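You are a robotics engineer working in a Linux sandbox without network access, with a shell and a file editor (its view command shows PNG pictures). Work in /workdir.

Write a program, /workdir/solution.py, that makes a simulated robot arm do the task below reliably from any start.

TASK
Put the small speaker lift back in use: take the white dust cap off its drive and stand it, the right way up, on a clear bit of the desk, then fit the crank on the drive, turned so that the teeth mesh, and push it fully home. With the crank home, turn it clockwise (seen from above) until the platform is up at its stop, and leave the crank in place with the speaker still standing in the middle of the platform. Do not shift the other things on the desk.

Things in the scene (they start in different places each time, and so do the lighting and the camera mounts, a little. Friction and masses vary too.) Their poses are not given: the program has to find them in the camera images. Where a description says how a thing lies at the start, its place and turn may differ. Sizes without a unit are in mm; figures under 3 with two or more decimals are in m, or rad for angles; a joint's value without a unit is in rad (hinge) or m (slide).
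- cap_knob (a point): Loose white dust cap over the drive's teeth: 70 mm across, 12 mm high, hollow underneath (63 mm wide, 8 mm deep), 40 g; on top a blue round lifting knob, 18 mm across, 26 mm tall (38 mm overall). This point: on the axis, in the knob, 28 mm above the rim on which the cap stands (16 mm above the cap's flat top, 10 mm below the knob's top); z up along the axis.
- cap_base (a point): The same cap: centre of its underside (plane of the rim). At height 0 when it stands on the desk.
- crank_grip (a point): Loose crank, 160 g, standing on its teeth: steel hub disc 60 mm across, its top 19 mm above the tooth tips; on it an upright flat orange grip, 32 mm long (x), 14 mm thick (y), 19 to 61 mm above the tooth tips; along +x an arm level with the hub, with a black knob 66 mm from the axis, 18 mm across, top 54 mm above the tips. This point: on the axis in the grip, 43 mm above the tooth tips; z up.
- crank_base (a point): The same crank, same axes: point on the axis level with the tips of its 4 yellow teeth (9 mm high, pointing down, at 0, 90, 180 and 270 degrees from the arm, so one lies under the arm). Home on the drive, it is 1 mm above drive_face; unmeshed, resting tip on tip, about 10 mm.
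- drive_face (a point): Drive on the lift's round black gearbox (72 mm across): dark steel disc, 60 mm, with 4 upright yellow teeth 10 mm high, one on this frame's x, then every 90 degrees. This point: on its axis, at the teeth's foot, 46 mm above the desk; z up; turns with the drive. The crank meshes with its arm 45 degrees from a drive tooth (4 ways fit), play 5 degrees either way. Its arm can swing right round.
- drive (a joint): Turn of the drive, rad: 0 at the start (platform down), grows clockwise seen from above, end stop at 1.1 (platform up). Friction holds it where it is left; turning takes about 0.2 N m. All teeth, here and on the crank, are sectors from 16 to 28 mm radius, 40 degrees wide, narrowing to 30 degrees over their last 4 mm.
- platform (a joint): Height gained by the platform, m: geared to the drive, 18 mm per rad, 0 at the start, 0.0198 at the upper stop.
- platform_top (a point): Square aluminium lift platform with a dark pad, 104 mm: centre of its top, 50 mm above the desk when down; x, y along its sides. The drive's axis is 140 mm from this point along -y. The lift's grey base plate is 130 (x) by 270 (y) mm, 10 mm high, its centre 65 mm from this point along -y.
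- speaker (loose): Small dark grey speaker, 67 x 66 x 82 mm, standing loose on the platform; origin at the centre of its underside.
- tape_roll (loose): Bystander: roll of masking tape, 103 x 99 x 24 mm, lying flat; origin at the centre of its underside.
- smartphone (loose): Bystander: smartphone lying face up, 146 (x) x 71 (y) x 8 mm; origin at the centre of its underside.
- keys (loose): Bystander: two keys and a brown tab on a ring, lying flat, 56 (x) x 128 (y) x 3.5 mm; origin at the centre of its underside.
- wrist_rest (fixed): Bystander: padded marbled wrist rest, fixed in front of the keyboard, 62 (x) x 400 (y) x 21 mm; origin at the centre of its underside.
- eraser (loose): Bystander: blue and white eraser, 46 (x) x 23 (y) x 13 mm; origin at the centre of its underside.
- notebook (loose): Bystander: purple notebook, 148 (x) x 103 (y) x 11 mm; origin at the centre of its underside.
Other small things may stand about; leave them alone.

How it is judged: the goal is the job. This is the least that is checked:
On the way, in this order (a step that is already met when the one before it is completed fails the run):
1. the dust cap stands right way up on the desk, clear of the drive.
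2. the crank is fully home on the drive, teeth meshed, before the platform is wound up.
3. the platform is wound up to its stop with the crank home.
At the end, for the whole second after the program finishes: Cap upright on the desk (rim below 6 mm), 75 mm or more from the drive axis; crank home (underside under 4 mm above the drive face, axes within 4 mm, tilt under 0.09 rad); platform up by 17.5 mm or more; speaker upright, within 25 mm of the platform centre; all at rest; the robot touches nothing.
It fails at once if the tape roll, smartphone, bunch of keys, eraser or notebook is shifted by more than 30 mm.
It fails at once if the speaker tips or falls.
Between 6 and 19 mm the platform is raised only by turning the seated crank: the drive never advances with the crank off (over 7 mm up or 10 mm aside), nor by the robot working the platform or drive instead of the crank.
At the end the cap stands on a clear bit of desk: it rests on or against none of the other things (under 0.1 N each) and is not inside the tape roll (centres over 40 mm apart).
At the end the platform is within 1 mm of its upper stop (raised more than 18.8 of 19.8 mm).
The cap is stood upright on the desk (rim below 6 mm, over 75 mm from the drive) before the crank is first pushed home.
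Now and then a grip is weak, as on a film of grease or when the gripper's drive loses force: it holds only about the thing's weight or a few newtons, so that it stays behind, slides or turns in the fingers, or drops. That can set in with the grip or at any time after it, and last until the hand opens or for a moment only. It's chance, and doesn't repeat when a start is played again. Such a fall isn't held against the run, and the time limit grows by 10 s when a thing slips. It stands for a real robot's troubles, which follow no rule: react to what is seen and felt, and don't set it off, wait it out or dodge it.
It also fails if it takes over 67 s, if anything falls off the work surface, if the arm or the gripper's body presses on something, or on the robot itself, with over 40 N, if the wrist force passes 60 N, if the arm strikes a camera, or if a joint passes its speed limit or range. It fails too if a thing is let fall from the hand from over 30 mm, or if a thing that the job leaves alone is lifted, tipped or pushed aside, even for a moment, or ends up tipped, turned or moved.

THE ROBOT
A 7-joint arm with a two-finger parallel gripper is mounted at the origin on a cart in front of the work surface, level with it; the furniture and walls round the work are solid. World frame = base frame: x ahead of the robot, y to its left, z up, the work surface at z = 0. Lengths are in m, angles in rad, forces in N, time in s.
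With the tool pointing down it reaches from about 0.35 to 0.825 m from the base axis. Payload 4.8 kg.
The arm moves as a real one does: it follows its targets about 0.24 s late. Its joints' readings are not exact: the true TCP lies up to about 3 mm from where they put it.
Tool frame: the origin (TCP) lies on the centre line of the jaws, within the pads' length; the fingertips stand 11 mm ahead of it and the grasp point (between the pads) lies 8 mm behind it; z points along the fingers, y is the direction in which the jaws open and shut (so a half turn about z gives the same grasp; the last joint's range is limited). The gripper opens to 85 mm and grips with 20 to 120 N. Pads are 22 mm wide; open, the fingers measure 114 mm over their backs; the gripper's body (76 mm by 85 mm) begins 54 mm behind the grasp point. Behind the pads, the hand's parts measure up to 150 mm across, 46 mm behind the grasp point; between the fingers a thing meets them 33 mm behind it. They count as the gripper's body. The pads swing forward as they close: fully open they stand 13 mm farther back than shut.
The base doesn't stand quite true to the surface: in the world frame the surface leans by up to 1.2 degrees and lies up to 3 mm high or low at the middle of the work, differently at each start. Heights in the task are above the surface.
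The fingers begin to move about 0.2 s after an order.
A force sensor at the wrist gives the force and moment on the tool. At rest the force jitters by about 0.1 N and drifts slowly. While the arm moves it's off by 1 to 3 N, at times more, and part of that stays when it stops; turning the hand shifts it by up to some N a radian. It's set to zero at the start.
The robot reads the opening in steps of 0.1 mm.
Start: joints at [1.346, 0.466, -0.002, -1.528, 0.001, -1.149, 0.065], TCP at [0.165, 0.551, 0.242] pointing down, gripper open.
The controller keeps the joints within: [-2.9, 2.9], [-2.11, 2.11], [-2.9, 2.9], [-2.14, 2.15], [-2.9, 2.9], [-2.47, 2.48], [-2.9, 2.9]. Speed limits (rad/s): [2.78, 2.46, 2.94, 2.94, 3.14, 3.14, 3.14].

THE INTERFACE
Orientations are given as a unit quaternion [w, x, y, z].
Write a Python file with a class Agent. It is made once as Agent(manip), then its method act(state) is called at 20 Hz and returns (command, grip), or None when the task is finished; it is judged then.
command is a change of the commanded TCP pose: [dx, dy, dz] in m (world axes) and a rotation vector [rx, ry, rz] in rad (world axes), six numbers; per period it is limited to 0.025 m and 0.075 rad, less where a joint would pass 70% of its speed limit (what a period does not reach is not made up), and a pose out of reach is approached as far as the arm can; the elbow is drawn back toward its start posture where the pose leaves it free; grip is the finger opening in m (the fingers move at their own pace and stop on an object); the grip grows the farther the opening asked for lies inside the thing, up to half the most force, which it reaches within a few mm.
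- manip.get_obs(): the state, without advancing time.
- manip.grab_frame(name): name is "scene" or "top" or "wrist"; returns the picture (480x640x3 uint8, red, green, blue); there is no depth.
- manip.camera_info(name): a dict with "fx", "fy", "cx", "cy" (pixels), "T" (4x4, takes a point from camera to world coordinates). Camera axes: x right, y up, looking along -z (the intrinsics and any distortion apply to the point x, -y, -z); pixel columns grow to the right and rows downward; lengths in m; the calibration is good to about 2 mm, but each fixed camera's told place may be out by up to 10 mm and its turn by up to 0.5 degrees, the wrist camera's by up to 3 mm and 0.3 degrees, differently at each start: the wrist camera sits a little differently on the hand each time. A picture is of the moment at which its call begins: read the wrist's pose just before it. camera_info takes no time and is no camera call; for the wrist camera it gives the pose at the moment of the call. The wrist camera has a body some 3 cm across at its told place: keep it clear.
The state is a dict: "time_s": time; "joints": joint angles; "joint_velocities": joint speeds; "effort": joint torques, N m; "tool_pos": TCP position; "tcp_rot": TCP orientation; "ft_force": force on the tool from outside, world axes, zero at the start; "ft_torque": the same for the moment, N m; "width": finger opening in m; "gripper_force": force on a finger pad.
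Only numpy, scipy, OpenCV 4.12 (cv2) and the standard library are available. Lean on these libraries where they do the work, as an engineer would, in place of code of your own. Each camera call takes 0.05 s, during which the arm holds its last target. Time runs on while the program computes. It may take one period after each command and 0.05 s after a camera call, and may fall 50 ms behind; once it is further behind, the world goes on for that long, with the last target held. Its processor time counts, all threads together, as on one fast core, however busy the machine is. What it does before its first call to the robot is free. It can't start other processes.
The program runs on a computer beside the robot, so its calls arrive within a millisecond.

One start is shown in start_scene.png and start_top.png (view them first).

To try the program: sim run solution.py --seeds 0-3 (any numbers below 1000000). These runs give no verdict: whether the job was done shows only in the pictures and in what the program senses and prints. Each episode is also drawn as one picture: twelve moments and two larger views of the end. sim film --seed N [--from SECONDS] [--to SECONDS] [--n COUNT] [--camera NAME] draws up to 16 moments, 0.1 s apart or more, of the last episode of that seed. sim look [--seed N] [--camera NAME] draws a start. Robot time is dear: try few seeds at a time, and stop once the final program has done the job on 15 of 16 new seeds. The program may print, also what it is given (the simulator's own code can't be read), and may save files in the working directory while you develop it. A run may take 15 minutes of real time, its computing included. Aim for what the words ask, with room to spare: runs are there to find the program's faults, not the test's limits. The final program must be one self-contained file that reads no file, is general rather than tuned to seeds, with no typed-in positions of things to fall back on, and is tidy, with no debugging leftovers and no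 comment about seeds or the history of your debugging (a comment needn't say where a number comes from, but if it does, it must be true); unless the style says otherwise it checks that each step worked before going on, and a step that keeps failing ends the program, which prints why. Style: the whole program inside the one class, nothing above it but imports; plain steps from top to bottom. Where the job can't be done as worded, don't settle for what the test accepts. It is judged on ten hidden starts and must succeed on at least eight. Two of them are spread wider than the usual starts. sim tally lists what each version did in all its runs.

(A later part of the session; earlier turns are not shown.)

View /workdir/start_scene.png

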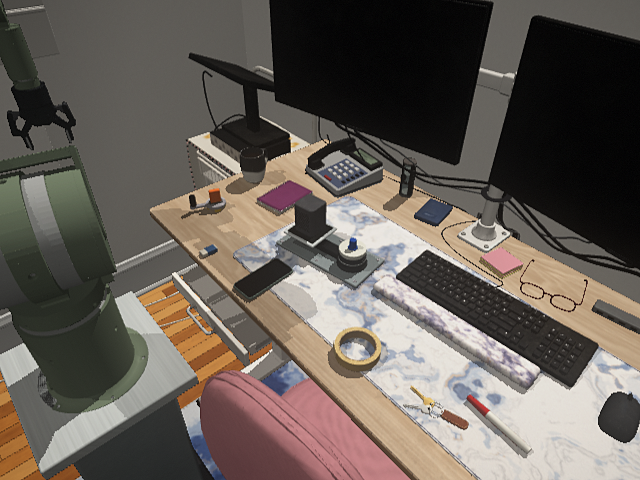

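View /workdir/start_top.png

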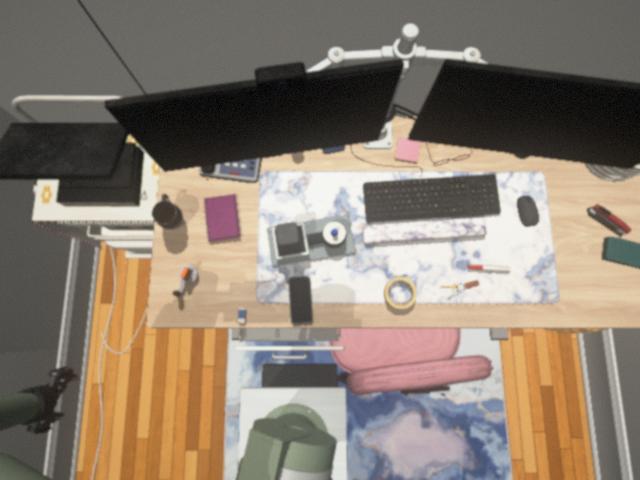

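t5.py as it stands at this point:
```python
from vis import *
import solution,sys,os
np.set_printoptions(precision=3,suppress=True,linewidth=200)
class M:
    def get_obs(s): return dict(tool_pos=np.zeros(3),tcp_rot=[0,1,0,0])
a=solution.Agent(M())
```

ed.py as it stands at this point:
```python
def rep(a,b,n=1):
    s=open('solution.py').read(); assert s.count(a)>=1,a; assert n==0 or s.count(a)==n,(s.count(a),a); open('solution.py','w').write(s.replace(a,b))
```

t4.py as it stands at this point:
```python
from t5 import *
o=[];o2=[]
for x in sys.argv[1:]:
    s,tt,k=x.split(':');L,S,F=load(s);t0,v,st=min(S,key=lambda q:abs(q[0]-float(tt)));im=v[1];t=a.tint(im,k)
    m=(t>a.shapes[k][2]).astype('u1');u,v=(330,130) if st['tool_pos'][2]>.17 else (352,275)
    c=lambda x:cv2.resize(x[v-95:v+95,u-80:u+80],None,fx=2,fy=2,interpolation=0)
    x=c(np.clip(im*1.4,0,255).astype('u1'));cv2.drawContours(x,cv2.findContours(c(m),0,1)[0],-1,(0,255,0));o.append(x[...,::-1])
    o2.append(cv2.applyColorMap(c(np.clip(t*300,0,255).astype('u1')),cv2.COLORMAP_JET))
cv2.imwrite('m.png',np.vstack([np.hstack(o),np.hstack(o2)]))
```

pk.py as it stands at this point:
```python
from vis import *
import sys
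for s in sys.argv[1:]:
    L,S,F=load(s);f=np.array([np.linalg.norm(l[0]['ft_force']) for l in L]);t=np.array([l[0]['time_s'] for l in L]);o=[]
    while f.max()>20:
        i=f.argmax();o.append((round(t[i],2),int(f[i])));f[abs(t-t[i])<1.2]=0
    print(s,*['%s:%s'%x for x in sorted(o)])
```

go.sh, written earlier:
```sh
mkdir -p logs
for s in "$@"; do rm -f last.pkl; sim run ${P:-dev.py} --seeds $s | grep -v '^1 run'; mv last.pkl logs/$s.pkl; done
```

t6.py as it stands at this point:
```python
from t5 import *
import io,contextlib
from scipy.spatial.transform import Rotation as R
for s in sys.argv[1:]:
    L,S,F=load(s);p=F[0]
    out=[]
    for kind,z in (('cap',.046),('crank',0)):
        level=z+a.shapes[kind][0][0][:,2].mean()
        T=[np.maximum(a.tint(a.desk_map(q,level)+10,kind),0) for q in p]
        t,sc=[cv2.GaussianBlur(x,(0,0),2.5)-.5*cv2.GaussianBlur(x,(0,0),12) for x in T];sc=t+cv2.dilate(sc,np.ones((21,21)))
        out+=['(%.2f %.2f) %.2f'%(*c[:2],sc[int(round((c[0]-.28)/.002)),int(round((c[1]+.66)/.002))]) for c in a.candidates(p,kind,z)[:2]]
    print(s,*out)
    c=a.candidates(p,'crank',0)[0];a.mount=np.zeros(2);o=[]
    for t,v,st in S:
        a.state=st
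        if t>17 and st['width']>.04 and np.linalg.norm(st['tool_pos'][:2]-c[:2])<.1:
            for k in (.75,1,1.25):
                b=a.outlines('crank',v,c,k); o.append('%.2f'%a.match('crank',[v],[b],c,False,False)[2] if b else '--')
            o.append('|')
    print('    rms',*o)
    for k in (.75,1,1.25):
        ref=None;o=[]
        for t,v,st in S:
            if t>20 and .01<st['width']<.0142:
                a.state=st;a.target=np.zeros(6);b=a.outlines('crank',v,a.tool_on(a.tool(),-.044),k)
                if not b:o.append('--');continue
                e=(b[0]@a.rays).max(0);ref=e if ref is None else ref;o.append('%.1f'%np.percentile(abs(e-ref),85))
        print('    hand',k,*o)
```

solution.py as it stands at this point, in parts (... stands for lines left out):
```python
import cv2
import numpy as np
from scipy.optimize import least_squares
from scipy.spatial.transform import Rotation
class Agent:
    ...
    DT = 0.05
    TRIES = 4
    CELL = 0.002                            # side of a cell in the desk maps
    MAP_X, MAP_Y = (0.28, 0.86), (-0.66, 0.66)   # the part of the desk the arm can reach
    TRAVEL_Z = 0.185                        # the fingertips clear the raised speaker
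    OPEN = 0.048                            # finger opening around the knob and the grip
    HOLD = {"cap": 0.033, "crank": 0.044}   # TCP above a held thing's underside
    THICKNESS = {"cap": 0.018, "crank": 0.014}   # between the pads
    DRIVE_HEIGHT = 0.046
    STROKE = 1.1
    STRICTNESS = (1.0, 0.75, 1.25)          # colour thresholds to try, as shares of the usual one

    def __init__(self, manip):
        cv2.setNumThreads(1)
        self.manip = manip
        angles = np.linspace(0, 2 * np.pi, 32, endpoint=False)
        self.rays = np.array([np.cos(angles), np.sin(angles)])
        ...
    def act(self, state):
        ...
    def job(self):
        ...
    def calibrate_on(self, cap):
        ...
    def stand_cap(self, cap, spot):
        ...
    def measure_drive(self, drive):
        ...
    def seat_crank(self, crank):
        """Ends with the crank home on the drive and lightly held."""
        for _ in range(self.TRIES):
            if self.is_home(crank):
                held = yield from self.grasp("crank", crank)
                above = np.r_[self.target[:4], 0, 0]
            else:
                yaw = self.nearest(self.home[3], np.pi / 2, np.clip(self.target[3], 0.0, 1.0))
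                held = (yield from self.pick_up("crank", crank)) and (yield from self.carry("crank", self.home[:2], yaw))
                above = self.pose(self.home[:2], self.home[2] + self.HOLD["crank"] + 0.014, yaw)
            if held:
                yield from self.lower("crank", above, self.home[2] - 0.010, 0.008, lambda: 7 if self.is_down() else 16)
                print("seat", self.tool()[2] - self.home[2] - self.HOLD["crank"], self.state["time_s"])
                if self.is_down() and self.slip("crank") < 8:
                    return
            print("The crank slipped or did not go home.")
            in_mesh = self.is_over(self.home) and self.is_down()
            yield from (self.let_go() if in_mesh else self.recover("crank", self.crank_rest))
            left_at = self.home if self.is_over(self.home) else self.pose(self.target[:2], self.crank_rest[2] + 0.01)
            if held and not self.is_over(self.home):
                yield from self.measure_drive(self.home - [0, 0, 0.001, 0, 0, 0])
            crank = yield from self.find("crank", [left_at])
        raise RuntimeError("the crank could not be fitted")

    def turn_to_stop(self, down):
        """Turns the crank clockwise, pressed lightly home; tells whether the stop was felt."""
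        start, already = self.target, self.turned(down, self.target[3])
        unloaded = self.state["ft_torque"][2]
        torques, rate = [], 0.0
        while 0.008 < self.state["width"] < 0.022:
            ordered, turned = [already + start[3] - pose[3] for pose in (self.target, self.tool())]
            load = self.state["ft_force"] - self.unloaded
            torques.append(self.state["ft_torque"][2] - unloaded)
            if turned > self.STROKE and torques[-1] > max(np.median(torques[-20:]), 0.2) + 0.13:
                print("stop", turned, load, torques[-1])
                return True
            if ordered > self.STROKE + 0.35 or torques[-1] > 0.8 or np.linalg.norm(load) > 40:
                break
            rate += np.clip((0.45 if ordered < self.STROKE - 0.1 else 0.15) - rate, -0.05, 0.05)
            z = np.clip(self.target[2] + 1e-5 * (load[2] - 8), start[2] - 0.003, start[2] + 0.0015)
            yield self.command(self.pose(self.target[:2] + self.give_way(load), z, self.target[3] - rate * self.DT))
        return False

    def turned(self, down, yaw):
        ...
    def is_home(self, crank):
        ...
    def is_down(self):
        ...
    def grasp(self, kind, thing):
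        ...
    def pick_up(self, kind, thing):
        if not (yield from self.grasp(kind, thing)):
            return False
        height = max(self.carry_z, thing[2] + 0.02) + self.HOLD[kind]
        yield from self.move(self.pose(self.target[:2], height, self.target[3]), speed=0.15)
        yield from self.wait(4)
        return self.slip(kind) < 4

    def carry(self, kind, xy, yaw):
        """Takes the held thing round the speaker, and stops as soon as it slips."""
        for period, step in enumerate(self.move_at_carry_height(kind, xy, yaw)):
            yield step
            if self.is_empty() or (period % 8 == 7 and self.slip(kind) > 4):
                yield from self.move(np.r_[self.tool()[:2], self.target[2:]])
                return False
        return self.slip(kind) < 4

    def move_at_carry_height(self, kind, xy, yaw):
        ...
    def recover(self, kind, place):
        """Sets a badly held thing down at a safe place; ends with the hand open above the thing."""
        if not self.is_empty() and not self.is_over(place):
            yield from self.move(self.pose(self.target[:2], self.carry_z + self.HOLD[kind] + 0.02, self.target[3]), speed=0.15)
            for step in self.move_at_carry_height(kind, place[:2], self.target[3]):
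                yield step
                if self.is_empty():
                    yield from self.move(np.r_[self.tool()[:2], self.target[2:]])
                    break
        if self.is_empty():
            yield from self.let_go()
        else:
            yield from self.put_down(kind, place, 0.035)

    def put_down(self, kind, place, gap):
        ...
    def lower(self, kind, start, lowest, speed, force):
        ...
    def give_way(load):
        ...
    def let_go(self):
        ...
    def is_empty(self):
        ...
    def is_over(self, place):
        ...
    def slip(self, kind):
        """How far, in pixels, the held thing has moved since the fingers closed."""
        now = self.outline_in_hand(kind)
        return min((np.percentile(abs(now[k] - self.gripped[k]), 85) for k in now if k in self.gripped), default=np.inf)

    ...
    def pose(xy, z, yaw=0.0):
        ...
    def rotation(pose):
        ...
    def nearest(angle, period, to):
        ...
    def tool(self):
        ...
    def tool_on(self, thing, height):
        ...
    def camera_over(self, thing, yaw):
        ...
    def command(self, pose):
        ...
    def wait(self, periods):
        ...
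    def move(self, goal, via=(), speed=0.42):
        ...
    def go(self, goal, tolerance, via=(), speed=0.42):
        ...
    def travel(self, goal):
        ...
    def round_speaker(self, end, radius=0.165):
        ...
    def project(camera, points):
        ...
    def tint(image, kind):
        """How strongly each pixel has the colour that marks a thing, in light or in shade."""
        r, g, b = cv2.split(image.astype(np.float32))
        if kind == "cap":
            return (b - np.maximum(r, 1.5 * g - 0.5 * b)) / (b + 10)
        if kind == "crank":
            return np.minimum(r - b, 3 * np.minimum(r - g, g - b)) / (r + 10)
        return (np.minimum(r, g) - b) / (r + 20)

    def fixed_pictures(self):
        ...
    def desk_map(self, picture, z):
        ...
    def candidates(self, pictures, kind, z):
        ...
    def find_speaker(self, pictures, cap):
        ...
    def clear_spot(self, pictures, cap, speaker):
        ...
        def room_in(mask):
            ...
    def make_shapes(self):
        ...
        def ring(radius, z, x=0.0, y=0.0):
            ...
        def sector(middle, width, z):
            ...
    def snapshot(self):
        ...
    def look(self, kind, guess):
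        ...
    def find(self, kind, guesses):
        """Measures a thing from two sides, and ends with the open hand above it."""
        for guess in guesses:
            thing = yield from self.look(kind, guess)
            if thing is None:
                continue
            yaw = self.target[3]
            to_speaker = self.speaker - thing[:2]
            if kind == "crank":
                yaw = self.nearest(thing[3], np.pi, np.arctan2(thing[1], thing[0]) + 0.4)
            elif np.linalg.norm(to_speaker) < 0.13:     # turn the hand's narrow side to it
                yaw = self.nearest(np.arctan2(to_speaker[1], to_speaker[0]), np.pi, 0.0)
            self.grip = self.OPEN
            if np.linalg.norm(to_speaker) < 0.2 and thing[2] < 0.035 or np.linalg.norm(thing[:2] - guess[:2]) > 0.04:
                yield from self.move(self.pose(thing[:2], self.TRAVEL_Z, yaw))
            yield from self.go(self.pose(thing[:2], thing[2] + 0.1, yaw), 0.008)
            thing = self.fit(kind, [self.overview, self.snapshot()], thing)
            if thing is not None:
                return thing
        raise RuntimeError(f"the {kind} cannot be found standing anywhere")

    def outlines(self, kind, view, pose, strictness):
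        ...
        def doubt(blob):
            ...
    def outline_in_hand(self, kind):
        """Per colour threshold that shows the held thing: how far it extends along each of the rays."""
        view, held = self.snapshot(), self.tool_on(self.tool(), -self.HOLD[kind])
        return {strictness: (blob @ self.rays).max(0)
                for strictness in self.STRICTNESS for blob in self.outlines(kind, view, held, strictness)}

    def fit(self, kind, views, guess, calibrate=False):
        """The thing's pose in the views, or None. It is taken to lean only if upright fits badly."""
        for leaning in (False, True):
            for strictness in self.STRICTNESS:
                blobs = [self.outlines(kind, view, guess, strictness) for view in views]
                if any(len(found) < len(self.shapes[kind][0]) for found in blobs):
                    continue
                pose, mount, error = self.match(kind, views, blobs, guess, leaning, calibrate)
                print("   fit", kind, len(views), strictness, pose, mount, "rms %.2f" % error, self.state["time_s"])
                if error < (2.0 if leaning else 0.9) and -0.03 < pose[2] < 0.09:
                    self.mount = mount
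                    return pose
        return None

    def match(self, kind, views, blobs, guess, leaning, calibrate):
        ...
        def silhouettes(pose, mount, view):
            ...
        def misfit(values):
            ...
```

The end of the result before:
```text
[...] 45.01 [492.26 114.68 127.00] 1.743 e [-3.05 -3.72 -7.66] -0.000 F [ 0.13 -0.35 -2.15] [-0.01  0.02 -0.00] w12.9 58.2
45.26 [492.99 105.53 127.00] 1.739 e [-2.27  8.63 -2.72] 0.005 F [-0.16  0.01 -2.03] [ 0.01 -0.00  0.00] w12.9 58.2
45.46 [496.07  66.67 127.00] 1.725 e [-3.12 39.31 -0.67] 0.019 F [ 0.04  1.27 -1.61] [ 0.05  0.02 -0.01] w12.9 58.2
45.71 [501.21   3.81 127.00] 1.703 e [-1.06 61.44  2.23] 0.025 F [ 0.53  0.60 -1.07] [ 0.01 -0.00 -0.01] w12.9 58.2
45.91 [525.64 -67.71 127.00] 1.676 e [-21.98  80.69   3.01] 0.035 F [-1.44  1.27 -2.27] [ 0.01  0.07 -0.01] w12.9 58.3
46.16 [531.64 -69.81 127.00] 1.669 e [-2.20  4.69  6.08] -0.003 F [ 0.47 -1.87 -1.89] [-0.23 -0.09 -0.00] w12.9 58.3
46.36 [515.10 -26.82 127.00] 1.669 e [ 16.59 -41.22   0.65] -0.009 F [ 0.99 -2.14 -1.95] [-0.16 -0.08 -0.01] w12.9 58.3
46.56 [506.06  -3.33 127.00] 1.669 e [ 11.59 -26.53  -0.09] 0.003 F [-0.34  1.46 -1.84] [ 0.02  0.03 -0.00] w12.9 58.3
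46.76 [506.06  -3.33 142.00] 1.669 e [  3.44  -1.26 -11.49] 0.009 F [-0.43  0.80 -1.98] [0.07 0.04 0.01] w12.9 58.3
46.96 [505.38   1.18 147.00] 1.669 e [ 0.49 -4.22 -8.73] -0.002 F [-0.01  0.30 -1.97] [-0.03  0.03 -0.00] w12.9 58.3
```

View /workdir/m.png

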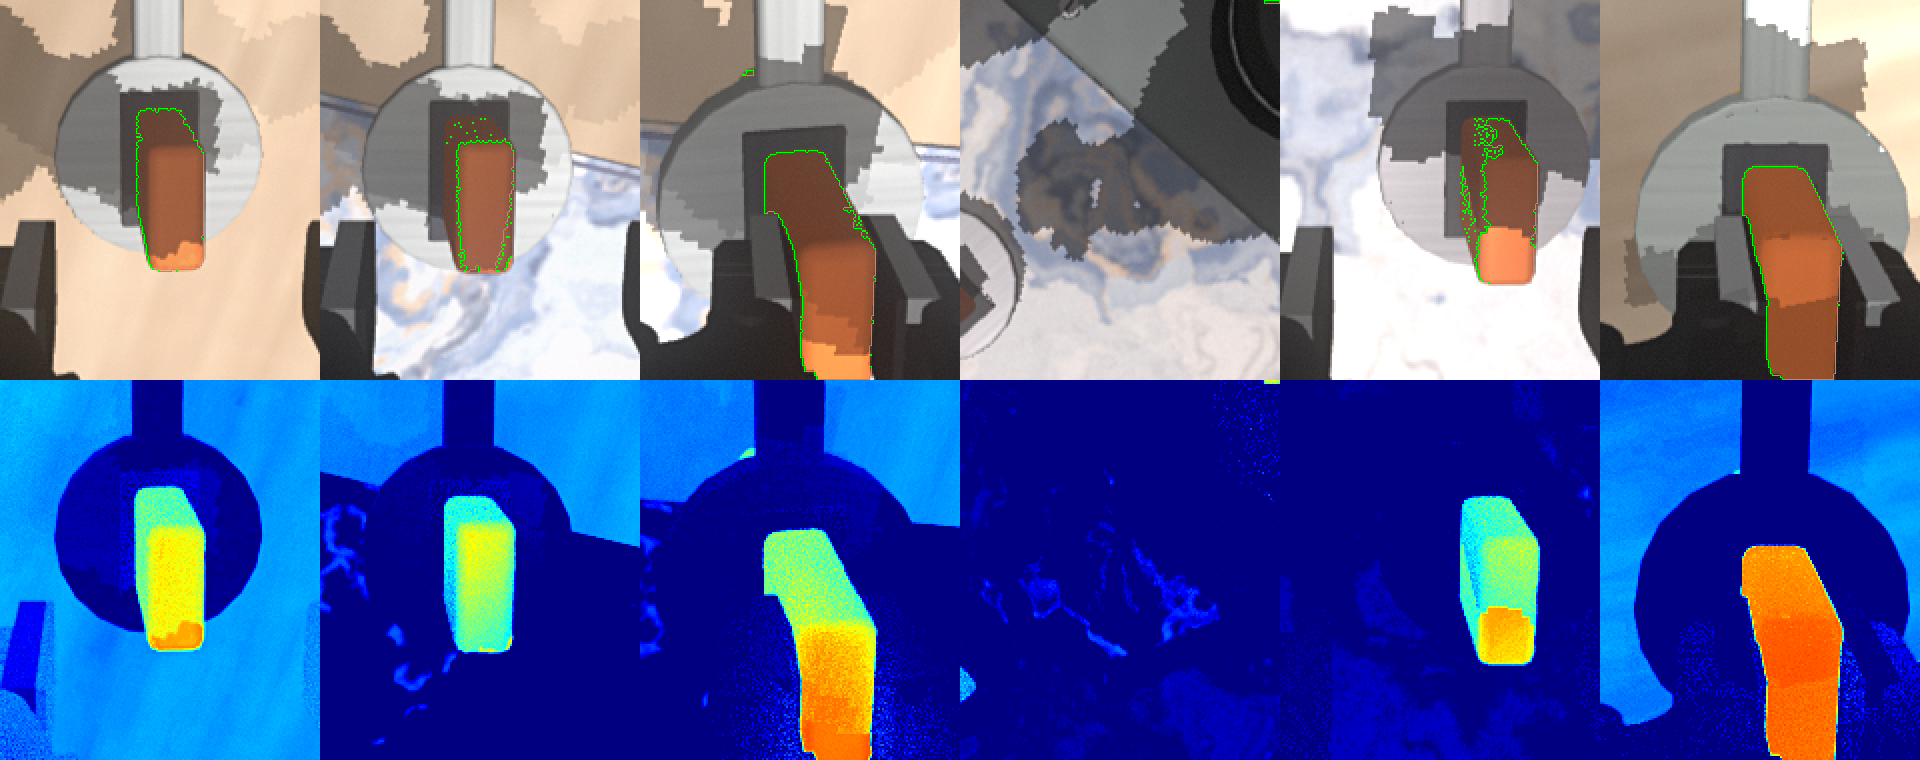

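```bash
cd /workdir; cat > t7.py <<'E'
from t5 import *
import glob
G=[];W=[]
for f in sorted(glob.glob('logs/*')):
    s=f[5:-4];L,S,F=load(s);g=[];w=[]
    for t,v,st in S:
        if t>19 and .01<st['width']<.0142:
            im=v[1].astype('f4');g.append(np.vstack([im[268:290,345:362].reshape(-1,3),im[320:360,362:380].reshape(-1,3)])[::3])
        if t>13 and st['tool_pos'][1]>.25 and st['tool_pos'][1]<.37 and .42<st['tool_pos'][0]<.58 and .014<st['width']<.016:
            im=v[1].astype('f4');w.append(im[120:200:3,300:400:3].reshape(-1,3))
        if t>13 and t<19 and st['width']>.08 and st['tool_pos'][1]>.17:
            im=v[1].astype('f4');w.append(im[200:290:3,280:400:3].reshape(-1,3))
    if g:G.append(np.vstack(g))
    if w:W.append(np.vstack(w))
    if g:
        x=np.vstack(g);k=((x[:,0]-x[:,2])/(x[:,0]+10)).argsort()[len(x)//50];print(s,x[k],'black',np.percentile(S[-3][1][1][380:470,250:450],5))
P=np.full((800,800,3),255,'u1')
for X,c in ((G,(0,100,255)),(W,(255,0,0))):
    x=np.vstack(X);u=(x[:,0]-x[:,1])/(x[:,0]+10);v=(x[:,1]-x[:,2])/(x[:,0]+10)
    P[np.clip(799-v*1300,0,799).astype(int),np.clip(u*1300,0,799).astype(int)]=c
P[::-130]=128;P[:,::130]=128
cv2.imwrite('m2.png',P)
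E
python3 t7.py; python3 - <<'E'
from t5 import *
L,S,F=load(13);o=[]
for t,v,st in S:
    if 29<t<33:
        a.state=st;a.target=np.zeros(6);im=v[1].copy()
        for k,c in zip(a.STRICTNESS,((0,255,0),(0,0,255),(255,0,255))):
            for b in a.outlines('crank',v,a.tool_on(a.tool(),-.044),k): cv2.polylines(im,[b],1,c)
        o.append(cv2.resize(im[220:440,270:450],None,fx=2,fy=2))
cv2.imwrite('m.png',np.hstack(o)[...,::-1])
E
```

View /workdir/m2.png

View /workdir/m.png

```text
1 [32. 24. 21.] black 16.0
10 [109.  56.  29.] black 17.0
11 [60. 59. 63.] black 16.0
12 [68. 34. 17.] black 12.0
13 [113.  62.  38.] black 17.0
14 [77. 50. 40.] black 16.0
2 [142.  74.  38.] black 5.0
3 [78. 39. 20.] black 16.0
4 [66. 38. 25.] black 7.0
5 [73. 37. 19.] black 10.0
6 [65. 32. 15.] black 10.0
7 [85. 45. 23.] black 11.0
8 [87. 44. 22.] black 12.0
9 [75. 49. 39.] black 9.0
```

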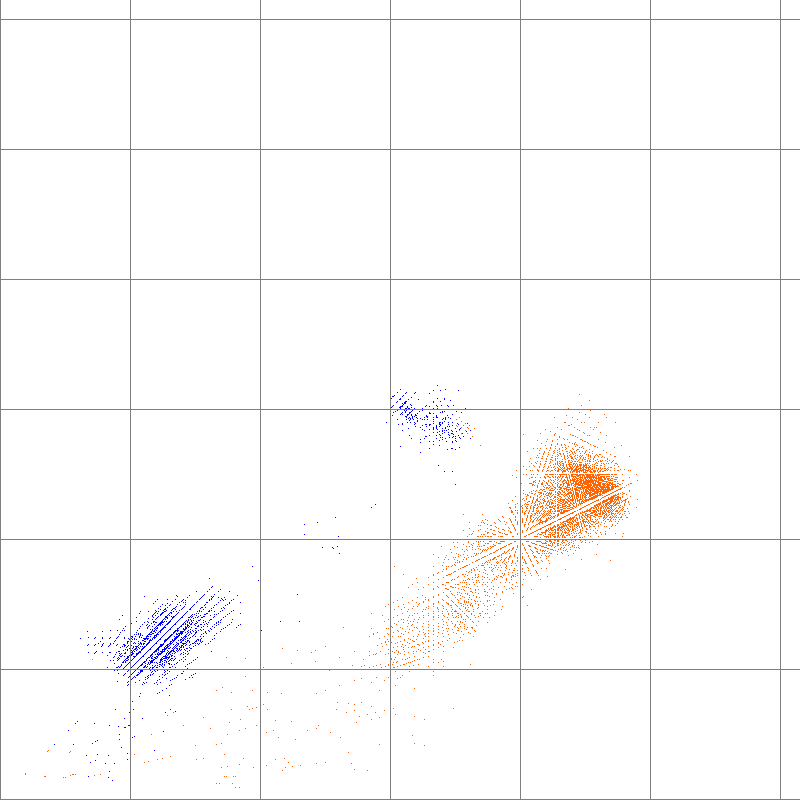

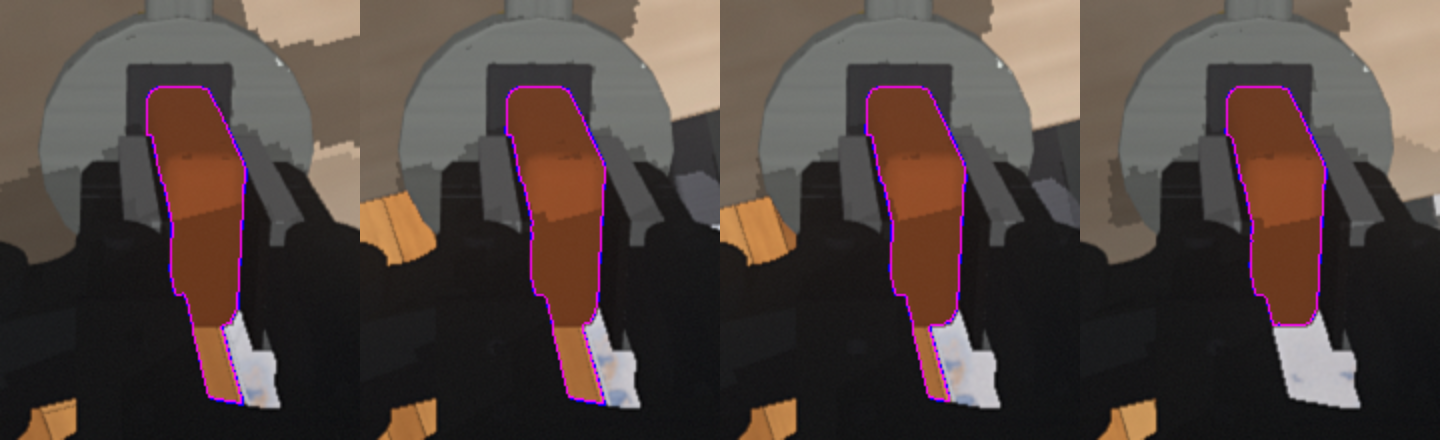

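```bash
cd /workdir; python3 - <<'E'
from ed import rep
rep('''            return np.minimum(r - b, 3 * np.minimum(r - g, g - b)) / (r + 10)
''','''            vivid = np.minimum(r - b, 3 * np.minimum(r - g, g - b))
            redder_than_wood = np.minimum(2.4 * (r - g) - 0.9 * (g - b), 7 * (g - b))
            return np.maximum(vivid, redder_than_wood * (r < 110)) / (r + 10)
''')
rep('''        """Per colour threshold that shows the held thing: how far it extends along each of the rays."""''',
'''        """Per colour threshold that shows the held thing: how far it extends up the picture and sideways.

        There it is seen against its own disc, whatever passes below.
        """''')
rep('return {strictness: (blob @ self.rays).max(0)','return {strictness: (blob @ self.rays[:, self.rays[1] < -0.1]).max(0)')
rep('self.gripped[k]), 85)','self.gripped[k]), 75)')
rep('self.slip(kind) < 4','self.slip(kind) < self.SLIP',2)
rep('self.slip(kind) > 4','self.slip(kind) > self.SLIP')
rep('self.slip("crank") < 8','self.slip("crank") < 2 * self.SLIP')
rep('    STRICTNESS =','    SLIP = 2.5                              # pixels; about 3 mm of sliding in the fingers\n    STRICTNESS =')
rep('(1.0, 0.75, 1.25)  ','(1.0, 0.75, 1.25)  ')
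rep('yield from self.put_down(kind, place, 0.035)','yield from self.put_down(kind, place, min(0.012 + 0.002 * self.slip(kind), 0.035))')
rep('''yaw = self.nearest(thing[3], np.pi, np.arctan2(thing[1], thing[0]) + 0.4)''','''azimuth = np.arctan2(thing[1], thing[0])
                yaw = self.nearest(thing[3], np.pi, np.clip(yaw, azimuth - 0.4, azimuth + 0.5))''')
rep('self.STROKE - 0.1 else 0.15)','self.STROKE - 0.08 else 0.09)')
rep('1e-5 * (load[2] - 8), start[2] - 0.003, start[2] + 0.0015)','1e-5 * (load[2] - 5), start[2] - 0.002, start[2] + 0.0025)')
rep('''        torques, rate = [], 0.0
''','''        torques, rate = [], 0.0
        self.grip = self.THICKNESS["crank"] + 0.0002    # the pads then press only as hard as the turning needs
''')
# best of the thresholds rather than the first that passes, for a leaning thing
rep('''            for strictness in self.STRICTNESS:
                blobs =''','''            matches = []
            for strictness in self.STRICTNESS:
                blobs =''')
rep('''                if error < (2.0 if leaning else 0.9) and -0.03 < pose[2] < 0.09:
                    self.mount = mount
                    return pose
''','''                if error < (1.5 if leaning else 0.9) and -0.03 < pose[2] < 0.09:
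                    matches.append((error, pose, mount))
            if matches:
                _, pose, self.mount = min(matches, key=lambda match: match[0])
                return pose
''')
E
sed -i 's/e=(b\[0\]@a.rays).max(0)/e=(b[0]@a.rays[:,a.rays[1]<-.1]).max(0)/; s/abs(e-ref),85/abs(e-ref),75/' t6.py; python3 t6.py 1 2 3 4 5 6 7 8 9 10 11 12 13 14 | cut -c1-200;python3 t4.py 9:32.3:crank 9:41.3:crank 9:43.5:crank 14:23.5:crank 14:34:crank 8:30.5:crank
```

View /workdir/m.png

```text
1 (0.58 -0.09) 1.00 (0.36 0.07) 0.32 (0.44 0.32) 1.04 (0.48 -0.48) 0.73
    rms 0.26 0.25 0.23 | 0.35 0.35 0.39 |
    hand 0.75 0.0 0.6 0.5 0.5 0.5 0.6 0.5 0.5 0.6 0.8 0.8
    hand 1 0.0 0.3 0.3 0.3 0.3 0.3 0.3 0.3 0.3 0.6 0.8
    hand 1.25 0.0 0.3 0.5 0.2 0.3 0.3 0.5 0.5 0.4 0.8 0.8
2 (0.65 -0.10) 1.03 (0.36 0.09) 0.36 (0.55 0.25) 1.01 (0.55 0.31) 0.66
    rms 0.21 0.20 0.20 | 0.23 0.18 0.19 |
    hand 0.75 0.0 0.0 0.0 0.0 0.0 0.1 0.1 0.0 1.4 1.1
    hand 1 0.0 0.0 0.1 0.1 0.2 0.2 0.2 0.2 1.3 1.2
    hand 1.25 0.0 0.0 0.2 0.2 0.2 0.3 0.2 0.3 1.3 1.2
3 (0.62 -0.13) 0.96 (0.80 0.13) 0.31 (0.51 -0.33) 1.28 (0.69 0.39) 0.64
    rms 0.27 0.26 0.20 | 0.35 0.41 0.44 |
    hand 0.75 0.0 0.2 0.2 0.2 0.6 0.3 0.3 0.3 0.4 0.3 0.3
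    hand 1 0.0 0.2 0.2 0.2 0.3 0.1 0.2 0.0 0.2 0.2 0.2
    hand 1.25 0.0 0.0 0.0 0.2 0.1 0.3 0.3 0.3 0.2 0.1 0.1
4 (0.60 -0.10) 0.94 (0.80 0.14) 0.40 (0.50 0.35) 1.05 (0.69 0.40) 0.73
    rms 0.25 0.20 0.25 | 0.26 0.22 0.31 |
    hand 0.75 0.0 0.2 0.3
    hand 1 0.0 0.0 0.2
    hand 1.25 0.0 0.2 0.2
5 (0.52 0.06) 1.04 (0.80 0.13) 0.41 (0.44 -0.20) 1.14 (0.69 0.40) 0.77
    rms 0.20 0.24 0.23 | 0.28 0.31 0.27 |
    hand 0.75 0.0 0.2 0.2 0.1 0.2 0.2 0.2 0.2
    hand 1 0.0 0.2 0.2 0.2 0.2 0.2 0.2 0.2
    hand 1.25 0.0 0.2 0.2 0.2 0.1 0.2 0.2 0.2
6 (0.62 -0.11) 0.83 (0.66 -0.06) 0.47 (0.46 -0.40) 0.90 (0.45 -0.56) 0.59
    rms 0.20 0.23 0.28 | 0.24 0.20 0.20 |
    hand 0.75 0.0 0.5 0.5 0.5 0.5 0.6 0.5 0.7 0.8
    hand 1 0.0 0.5 0.4 0.5 0.6 0.5 0.5 0.6 0.8
    hand 1.25 0.0 0.3 0.2 0.2 0.3 0.2 0.2 0.5 0.6
7 (0.63 -0.03) 1.03 (0.45 -0.33) 0.30 (0.46 -0.27) 1.08 (0.70 0.40) 0.69
    rms 0.22 0.25 0.27 | 0.36 0.37 0.28 |
    hand 0.75 0.0 0.5 0.3 0.5 0.4 0.5 0.6
    hand 1 0.0 0.1 0.2 0.3 0.3 0.3 0.4
    hand 1.25 0.0 0.2 0.2 0.2 0.2 0.1 0.3
8 (0.62 -0.08) 0.90 (0.80 0.13) 0.35 (0.54 0.29) 0.99 (0.67 0.40) 0.74
    rms 0.24 0.24 0.27 | 2.28 0.26 0.19 |
    hand 0.75 0.0 0.0 0.0 0.2 0.2 0.0 0.2 0.0 0.0 0.6
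    hand 1 0.0 0.1 0.1 0.0 0.0 0.0 0.1 0.0 0.2 0.5
    hand 1.25 0.0 0.2 0.2 0.0 0.0 0.2 0.1 0.1 0.0 0.5
9 (0.70 -0.11) 0.99 (0.36 0.08) 0.35 (0.47 0.33) 1.19 (0.42 0.29) 0.80
    rms 0.23 0.26 0.30 | 0.33 0.31 0.38 | 0.17 0.14 0.16 | 0.37 0.36 0.41 |
    hand 0.75 0.0 0.3 0.3 0.3 9.5 10.3 10.3 10.2 0.2 0.6 0.6 0.6 0.6 0.6 0.6 0.6 0.6 0.5
    hand 1 0.0 0.3 0.2 0.2 9.6 10.6 10.4 9.7 0.5 0.5 0.5 0.5 0.6 0.4 0.6 0.6 0.5 0.5
    hand 1.25 0.0 0.3 0.3 0.2 9.6 10.7 10.7 9.2 0.6 0.6 0.7 0.6 0.6 0.6 0.8 0.7 0.6 0.6
10 (0.66 -0.11) 0.80 (0.70 -0.07) 0.44 (0.52 -0.37) 0.96 (0.49 -0.53) 0.64
    rms 0.21 0.24 0.23 | 0.25 0.24 0.24 |
    hand 0.75 0.0 0.0 0.0 0.0 0.4 0.6 0.5 0.8 0.8
    hand 1 0.0 0.0 0.1 0.2 0.2 0.2 0.3 0.8 0.8
    hand 1.25 0.0 0.1 0.2 0.2 0.3 0.4 0.4 0.8 1.1
11 (0.63 -0.06) 1.09 (0.79 0.15) 0.40 (0.50 -0.25) 1.32 (0.39 -0.53) 0.89
    rms 0.24 0.22 0.21 | 0.28 0.26 0.25 |
    hand 0.75 0.0 0.1 0.0
    hand 1 0.0 0.2 0.2
    hand 1.25 0.0 0.2 0.2
12 (0.65 -0.01) 0.93 (0.37 0.04) 0.39 (0.45 -0.23) 1.16 (0.47 -0.48) 0.83
    rms 0.25 0.26 0.24 | 0.26 0.33 0.23 |
    hand 0.75 0.0 0.2 0.1 0.3 0.2 0.2 0.2 0.3
    hand 1 0.0 0.0 0.0 0.0 0.0 0.0 0.0 0.3
    hand 1.25 0.0 0.0 0.1 0.0 0.0 0.0 0.0 0.3
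13 (0.59 -0.03) 0.96 (0.36 0.09) 0.38 (0.39 0.36) 1.15 (0.34 0.32) 0.81
    rms 0.20 0.23 0.23 | 0.13 0.16 0.20 | 0.13 0.21 0.16 | 0.18 0.16 0.21 |
    hand 0.75 0.0 0.0 0.0 0.0 0.5 0.6 0.7 0.5 0.5 0.5 0.5 0.5 0.3 0.2 0.6
    hand 1 0.0 0.0 0.0 0.0 0.8 0.8 0.8 0.8 0.8 0.8 0.8 0.7 0.6 0.4 0.6
    hand 1.25 0.0 0.0 0.0 0.0 0.7 0.8 0.8 0.8 0.8 0.7 0.7 0.7 0.6 0.3 0.5
14 (0.71 -0.03) 0.92 (0.75 0.01) 0.34 (0.56 0.30) 1.01 (0.69 0.40) 0.61
    rms 0.16 0.19 0.24 | 0.21 0.23 0.26 | 0.18 0.28 0.29 | 0.18 0.25 0.25 |
    hand 0.75 0.0 0.0 0.0 0.2 0.5 4.1 4.1 4.1 4.1 4.1 4.1 3.1 2.9 3.0 3.0 2.8 2.8 2.9 2.9 2.9
    hand 1 0.0 0.0 0.3 0.3 0.6 4.1 4.1 4.1 4.1 4.1 4.1 3.1 3.1 3.1 3.1 3.0 3.1 3.2 3.1 3.2
    hand 1.25 0.0 0.2 0.5 0.6 0.6 4.4 5.0 5.0 4.1 4.3 4.3 3.0 3.0 3.1 3.0 2.5 2.8 3.0 2.9 3.2
```

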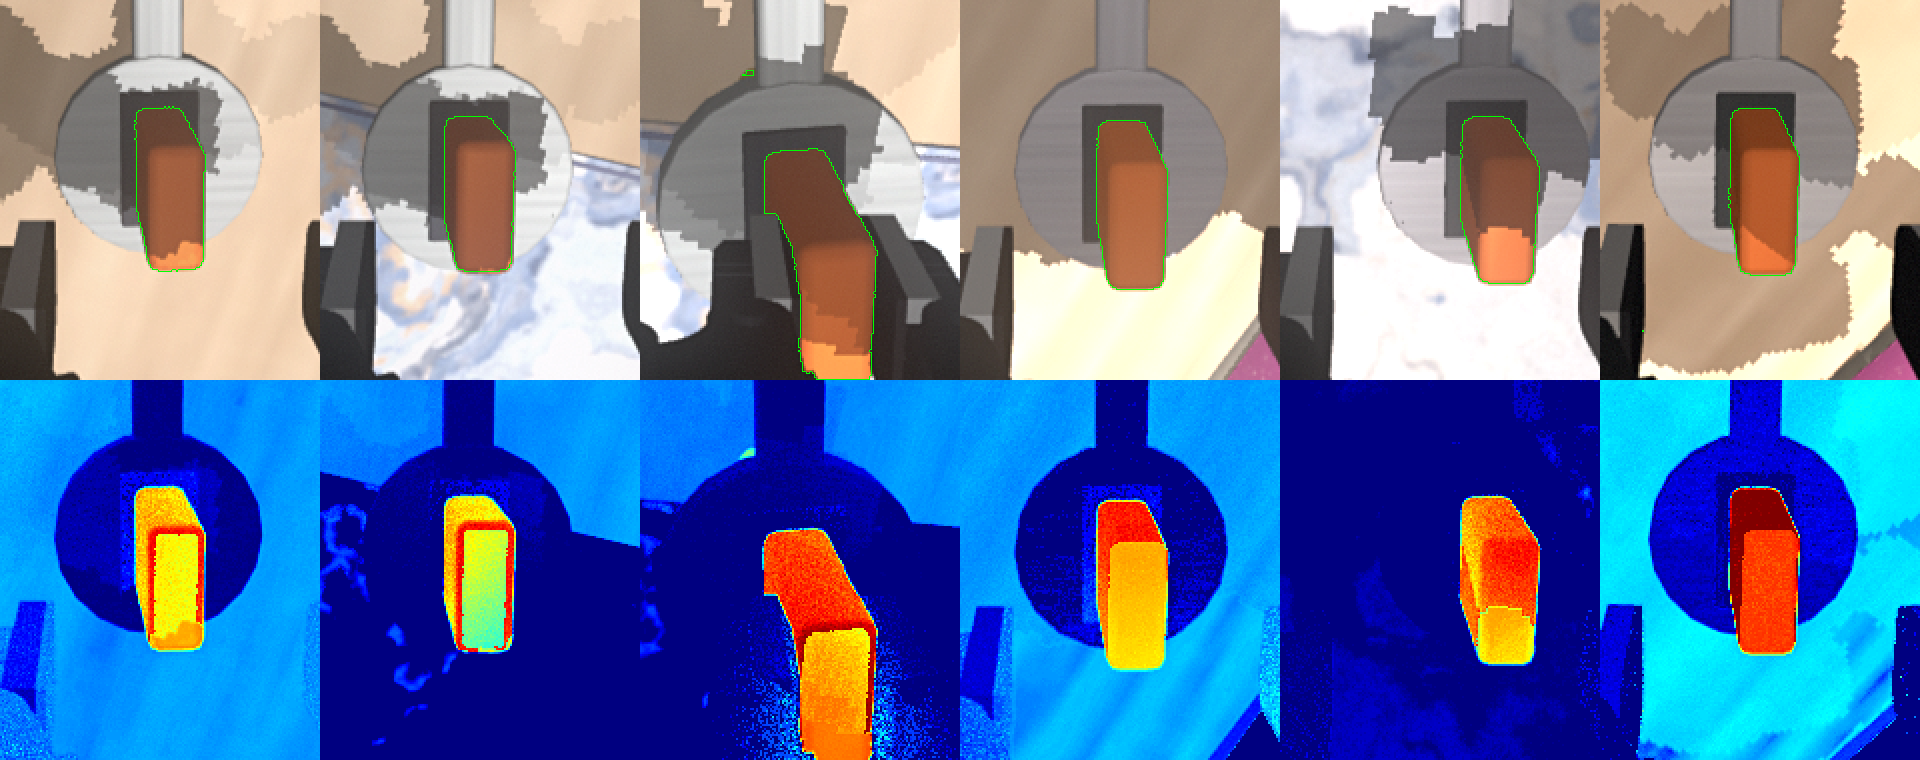

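```bash
cd /workdir; python3 - <<'E'
from ed import rep
rep('(r < 110)','(r < 140)')
rep('''            thing = yield from self.look(kind, guess)
            if thing is None:
                continue
''','''            thing = yield from self.look(kind, guess)
            if thing is not None and np.linalg.norm(thing[:2] - guess[:2]) > 0.04:
                thing = yield from self.look(kind, self.pose(thing[:2], guess[2]))
            if thing is None:
                continue
''')
rep('''if np.linalg.norm(to_speaker) < 0.2 and thing[2] < 0.035 or np.linalg.norm(thing[:2] - guess[:2]) > 0.04:''','''if np.linalg.norm(to_speaker) < 0.2 and thing[2] < 0.035:     # beside it, come straight down''')
E
python3 t6.py 1 2 3 4 5 6 7 8 9 10 11 12 13 14 | grep '^[0-9]'
echo '[["carry","crank",1.2,1.5,0.002]]' > inj.json; P=inj.py bash go.sh 14 | grep -v -e ' 0.75 \[' -e ' 1.25 \['
echo '[["carry","crank",0.8,0.25,-0.0001]]' > inj.json; P=inj.py bash go.sh 9| grep -v -e ' 0.75 \[' -e ' 1.25 \['; python3 pk.py 14 9
```

```text
1 (0.58 -0.09) 1.00 (0.36 0.07) 0.32 (0.44 0.32) 1.21 (0.48 -0.48) 0.97
2 (0.65 -0.10) 1.03 (0.36 0.09) 0.36 (0.55 0.25) 1.14 (0.50 0.21) 0.79
3 (0.62 -0.13) 0.96 (0.80 0.13) 0.31 (0.51 -0.33) 1.29 (0.45 -0.51) 0.84
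4 (0.60 -0.10) 0.94 (0.80 0.14) 0.40 (0.50 0.35) 1.05 (0.42 -0.49) 0.90
5 (0.52 0.06) 1.04 (0.80 0.13) 0.41 (0.44 -0.19) 1.25 (0.69 0.40) 0.77
6 (0.62 -0.11) 0.83 (0.66 -0.06) 0.47 (0.46 -0.40) 1.07 (0.45 -0.56) 0.82
7 (0.63 -0.03) 1.03 (0.45 -0.33) 0.30 (0.46 -0.27) 1.09 (0.40 -0.53) 0.73
8 (0.62 -0.08) 0.90 (0.80 0.13) 0.35 (0.54 0.29) 1.17 (0.67 0.40) 0.74
9 (0.70 -0.11) 0.99 (0.36 0.08) 0.35 (0.47 0.33) 1.19 (0.42 -0.50) 0.80
10 (0.66 -0.11) 0.80 (0.70 -0.07) 0.44 (0.52 -0.37) 1.11 (0.49 -0.53) 0.89
11 (0.63 -0.06) 1.09 (0.79 0.15) 0.40 (0.50 -0.25) 1.32 (0.39 -0.54) 0.90
12 (0.65 -0.01) 0.93 (0.37 0.04) 0.39 (0.45 -0.23) 1.16 (0.47 -0.48) 0.94
13 (0.59 -0.03) 0.96 (0.36 0.09) 0.38 (0.39 0.36) 1.16 (0.34 0.32) 0.82
14 (0.71 -0.03) 0.92 (0.75 0.01) 0.34 (0.56 0.30) 1.12 (0.43 -0.53) 0.75
seed 14: ran (49.03 s, 0.13 s of it while the program computed)
  peaks (forces smoothed over 0.04 s; joint_speed as a share of its limit): {'wrist_N': 46.19, 'joint_speed': 0.39}
  printed:
       fit cap 1 1.0 [ 0.7118 -0.0439  0.0471  0.0112  0.      0.    ] [0. 0.] rms 0.18 3.6833
       fit cap 1 1.0 [ 0.7109 -0.043   0.0492 -0.0619  0.      0.    ] [0. 0.] rms 0.18 5.5333
       fit cap 3 1.0 [ 0.7116 -0.043   0.05   -2.1927  0.      0.    ] [ 0.0007 -0.0003] rms 0.38 6.4833
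       fit cap 1 1.0 [ 0.4515  0.2856 -0.0031  2.6036  0.      0.    ] [ 0.0007 -0.0003] rms 0.16 17.0333
       fit drive 1 1.0 [ 0.7115 -0.043   0.0483  0.5704  0.      0.    ] [ 0.0007 -0.0003] rms 0.47 19.0333
       fit crank 1 1.0 [ 0.5622  0.2864 -0.0063 -1.0711  0.      0.    ] [ 0.0007 -0.0003] rms 0.20 20.7833
       fit crank 2 1.0 [ 0.5624  0.2866 -0.0057 -1.0634  0.      0.    ] [ 0.0007 -0.0003] rms 0.40 22.4333
    INJECT ['carry', 'crank', 1.2, 1.5, 0.002] 26.7333
    The crank slipped or did not go home.
       fit crank 1 1.0 [ 0.5402 -0.0789 -0.0056 -0.6843  0.      0.    ] [ 0.0007 -0.0003] rms 0.21 30.6333
       fit crank 1 1.0 [ 0.5412 -0.0784 -0.0039 -0.699   0.      0.    ] [ 0.0007 -0.0003] rms 0.18 31.4833
       fit crank 2 1.0 [ 0.5413 -0.0784 -0.0017 -0.6908  0.      0.    ] [ 0.0007 -0.0003] rms 0.38 32.6333
    seat -0.00279890627879454 40.6333
    stop 1.214526523190003 [-8.4367 -5.3515  3.9202] 0.35073655078546445
       fit crank 1 1.0 [ 0.711  -0.0426  0.0467 -1.3869  0.      0.    ] [ 0.0007 -0.0003] rms 0.22 46.6833
       fit crank 2 1.0 [ 0.7111 -0.0426  0.0468 -1.3806  0.      0.    ] [ 0.0007 -0.0003] rms 0.40 47.6833
    final [-0.0004  0.0005 -0.0027  0.0557  0.      0.    ] 1.1588030716849564 True
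    Done: the cap is on the desk, the crank is home and the platform is at its stop.
    slips 9:0.0 10:0.0 10:0.0 11:0.0 11:0.0 11:0.0 12:0.0 26:0.2 26:0.0 26:0.0 27:0.1 27:inf 36:0.2 36:0.3 37:0.7 37:0.7 41:0.2
seed 14 drawn, picture: /workdir/pics/film_44_14.png
seed 9: ran (39.63 s, 0.12 s of it while the program computed)
  peaks (forces smoothed over 0.04 s; joint_speed as a share of its limit): {'wrist_N': 26.05, 'joint_speed': 0.49}
  printed:
       fit cap 1 1.0 [ 0.6884 -0.1179  0.047  -1.9716  0.      0.    ] [0. 0.] rms 0.19 3.925
       fit cap 1 1.0 [ 0.6878 -0.1192  0.049   0.9227  0.      0.    ] [0. 0.] rms 0.14 5.775
       fit cap 3 1.0 [ 0.6872 -0.1182  0.0468 -0.1547  0.      0.    ] [-0.0006 -0.0011] rms 0.41 6.725
       fit cap 1 1.0 [ 0.5827  0.2539 -0.0031  2.2265  0.      0.    ] [-0.0006 -0.001 ] rms 0.22 16.725
       fit drive 1 1.0 [ 0.6869 -0.1185  0.0491 -0.7495  0.      0.    ] [-0.0006 -0.001 ] rms 0.49 18.575
       fit crank 1 1.0 [ 0.4555  0.3309 -0.0062 -1.2565  0.      0.    ] [-0.0006 -0.001 ] rms 0.25 20.825
       fit crank 2 1.0 [ 0.4558  0.331  -0.0036 -1.2644  0.      0.    ] [-0.0006 -0.001 ] rms 0.43 22.575
    INJECT ['carry', 'crank', 0.8, 0.25, -0.0001] 26.425
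    seat 0.0009951478112882328 31.575
    stop 1.1926378090154275 [-11.8634  -6.2473   3.0253] 0.3624543839480052
       fit crank 1 1.0 [ 0.6878 -0.1173  0.043  -1.1056  0.      0.    ] [-0.0006 -0.001 ] rms 0.12 37.375
       fit crank 2 1.0 [ 0.6878 -0.1174  0.0447 -1.1056  0.      0.    ] [-0.0006 -0.001 ] rms 0.30 38.275
    final [ 0.001   0.0011 -0.0014  0.049   0.      0.    ] 1.1436099409394602 True
    Done: the cap is on the desk, the crank is home and the platform is at its stop.
    slips 9:0.2 10:0.0 10:0.1 10:0.1 11:0.2 11:0.3 12:0.0 26:0.1 26:0.2 27:0.2 27:0.6 27:0.5 28:0.6 28:0.6 29:0.6 32:0.8
seed 9 drawn, picture: /workdir/pics/film_45_9.png
14 15.08:22 34.78:47 40.63:21
9 35.02:27
```

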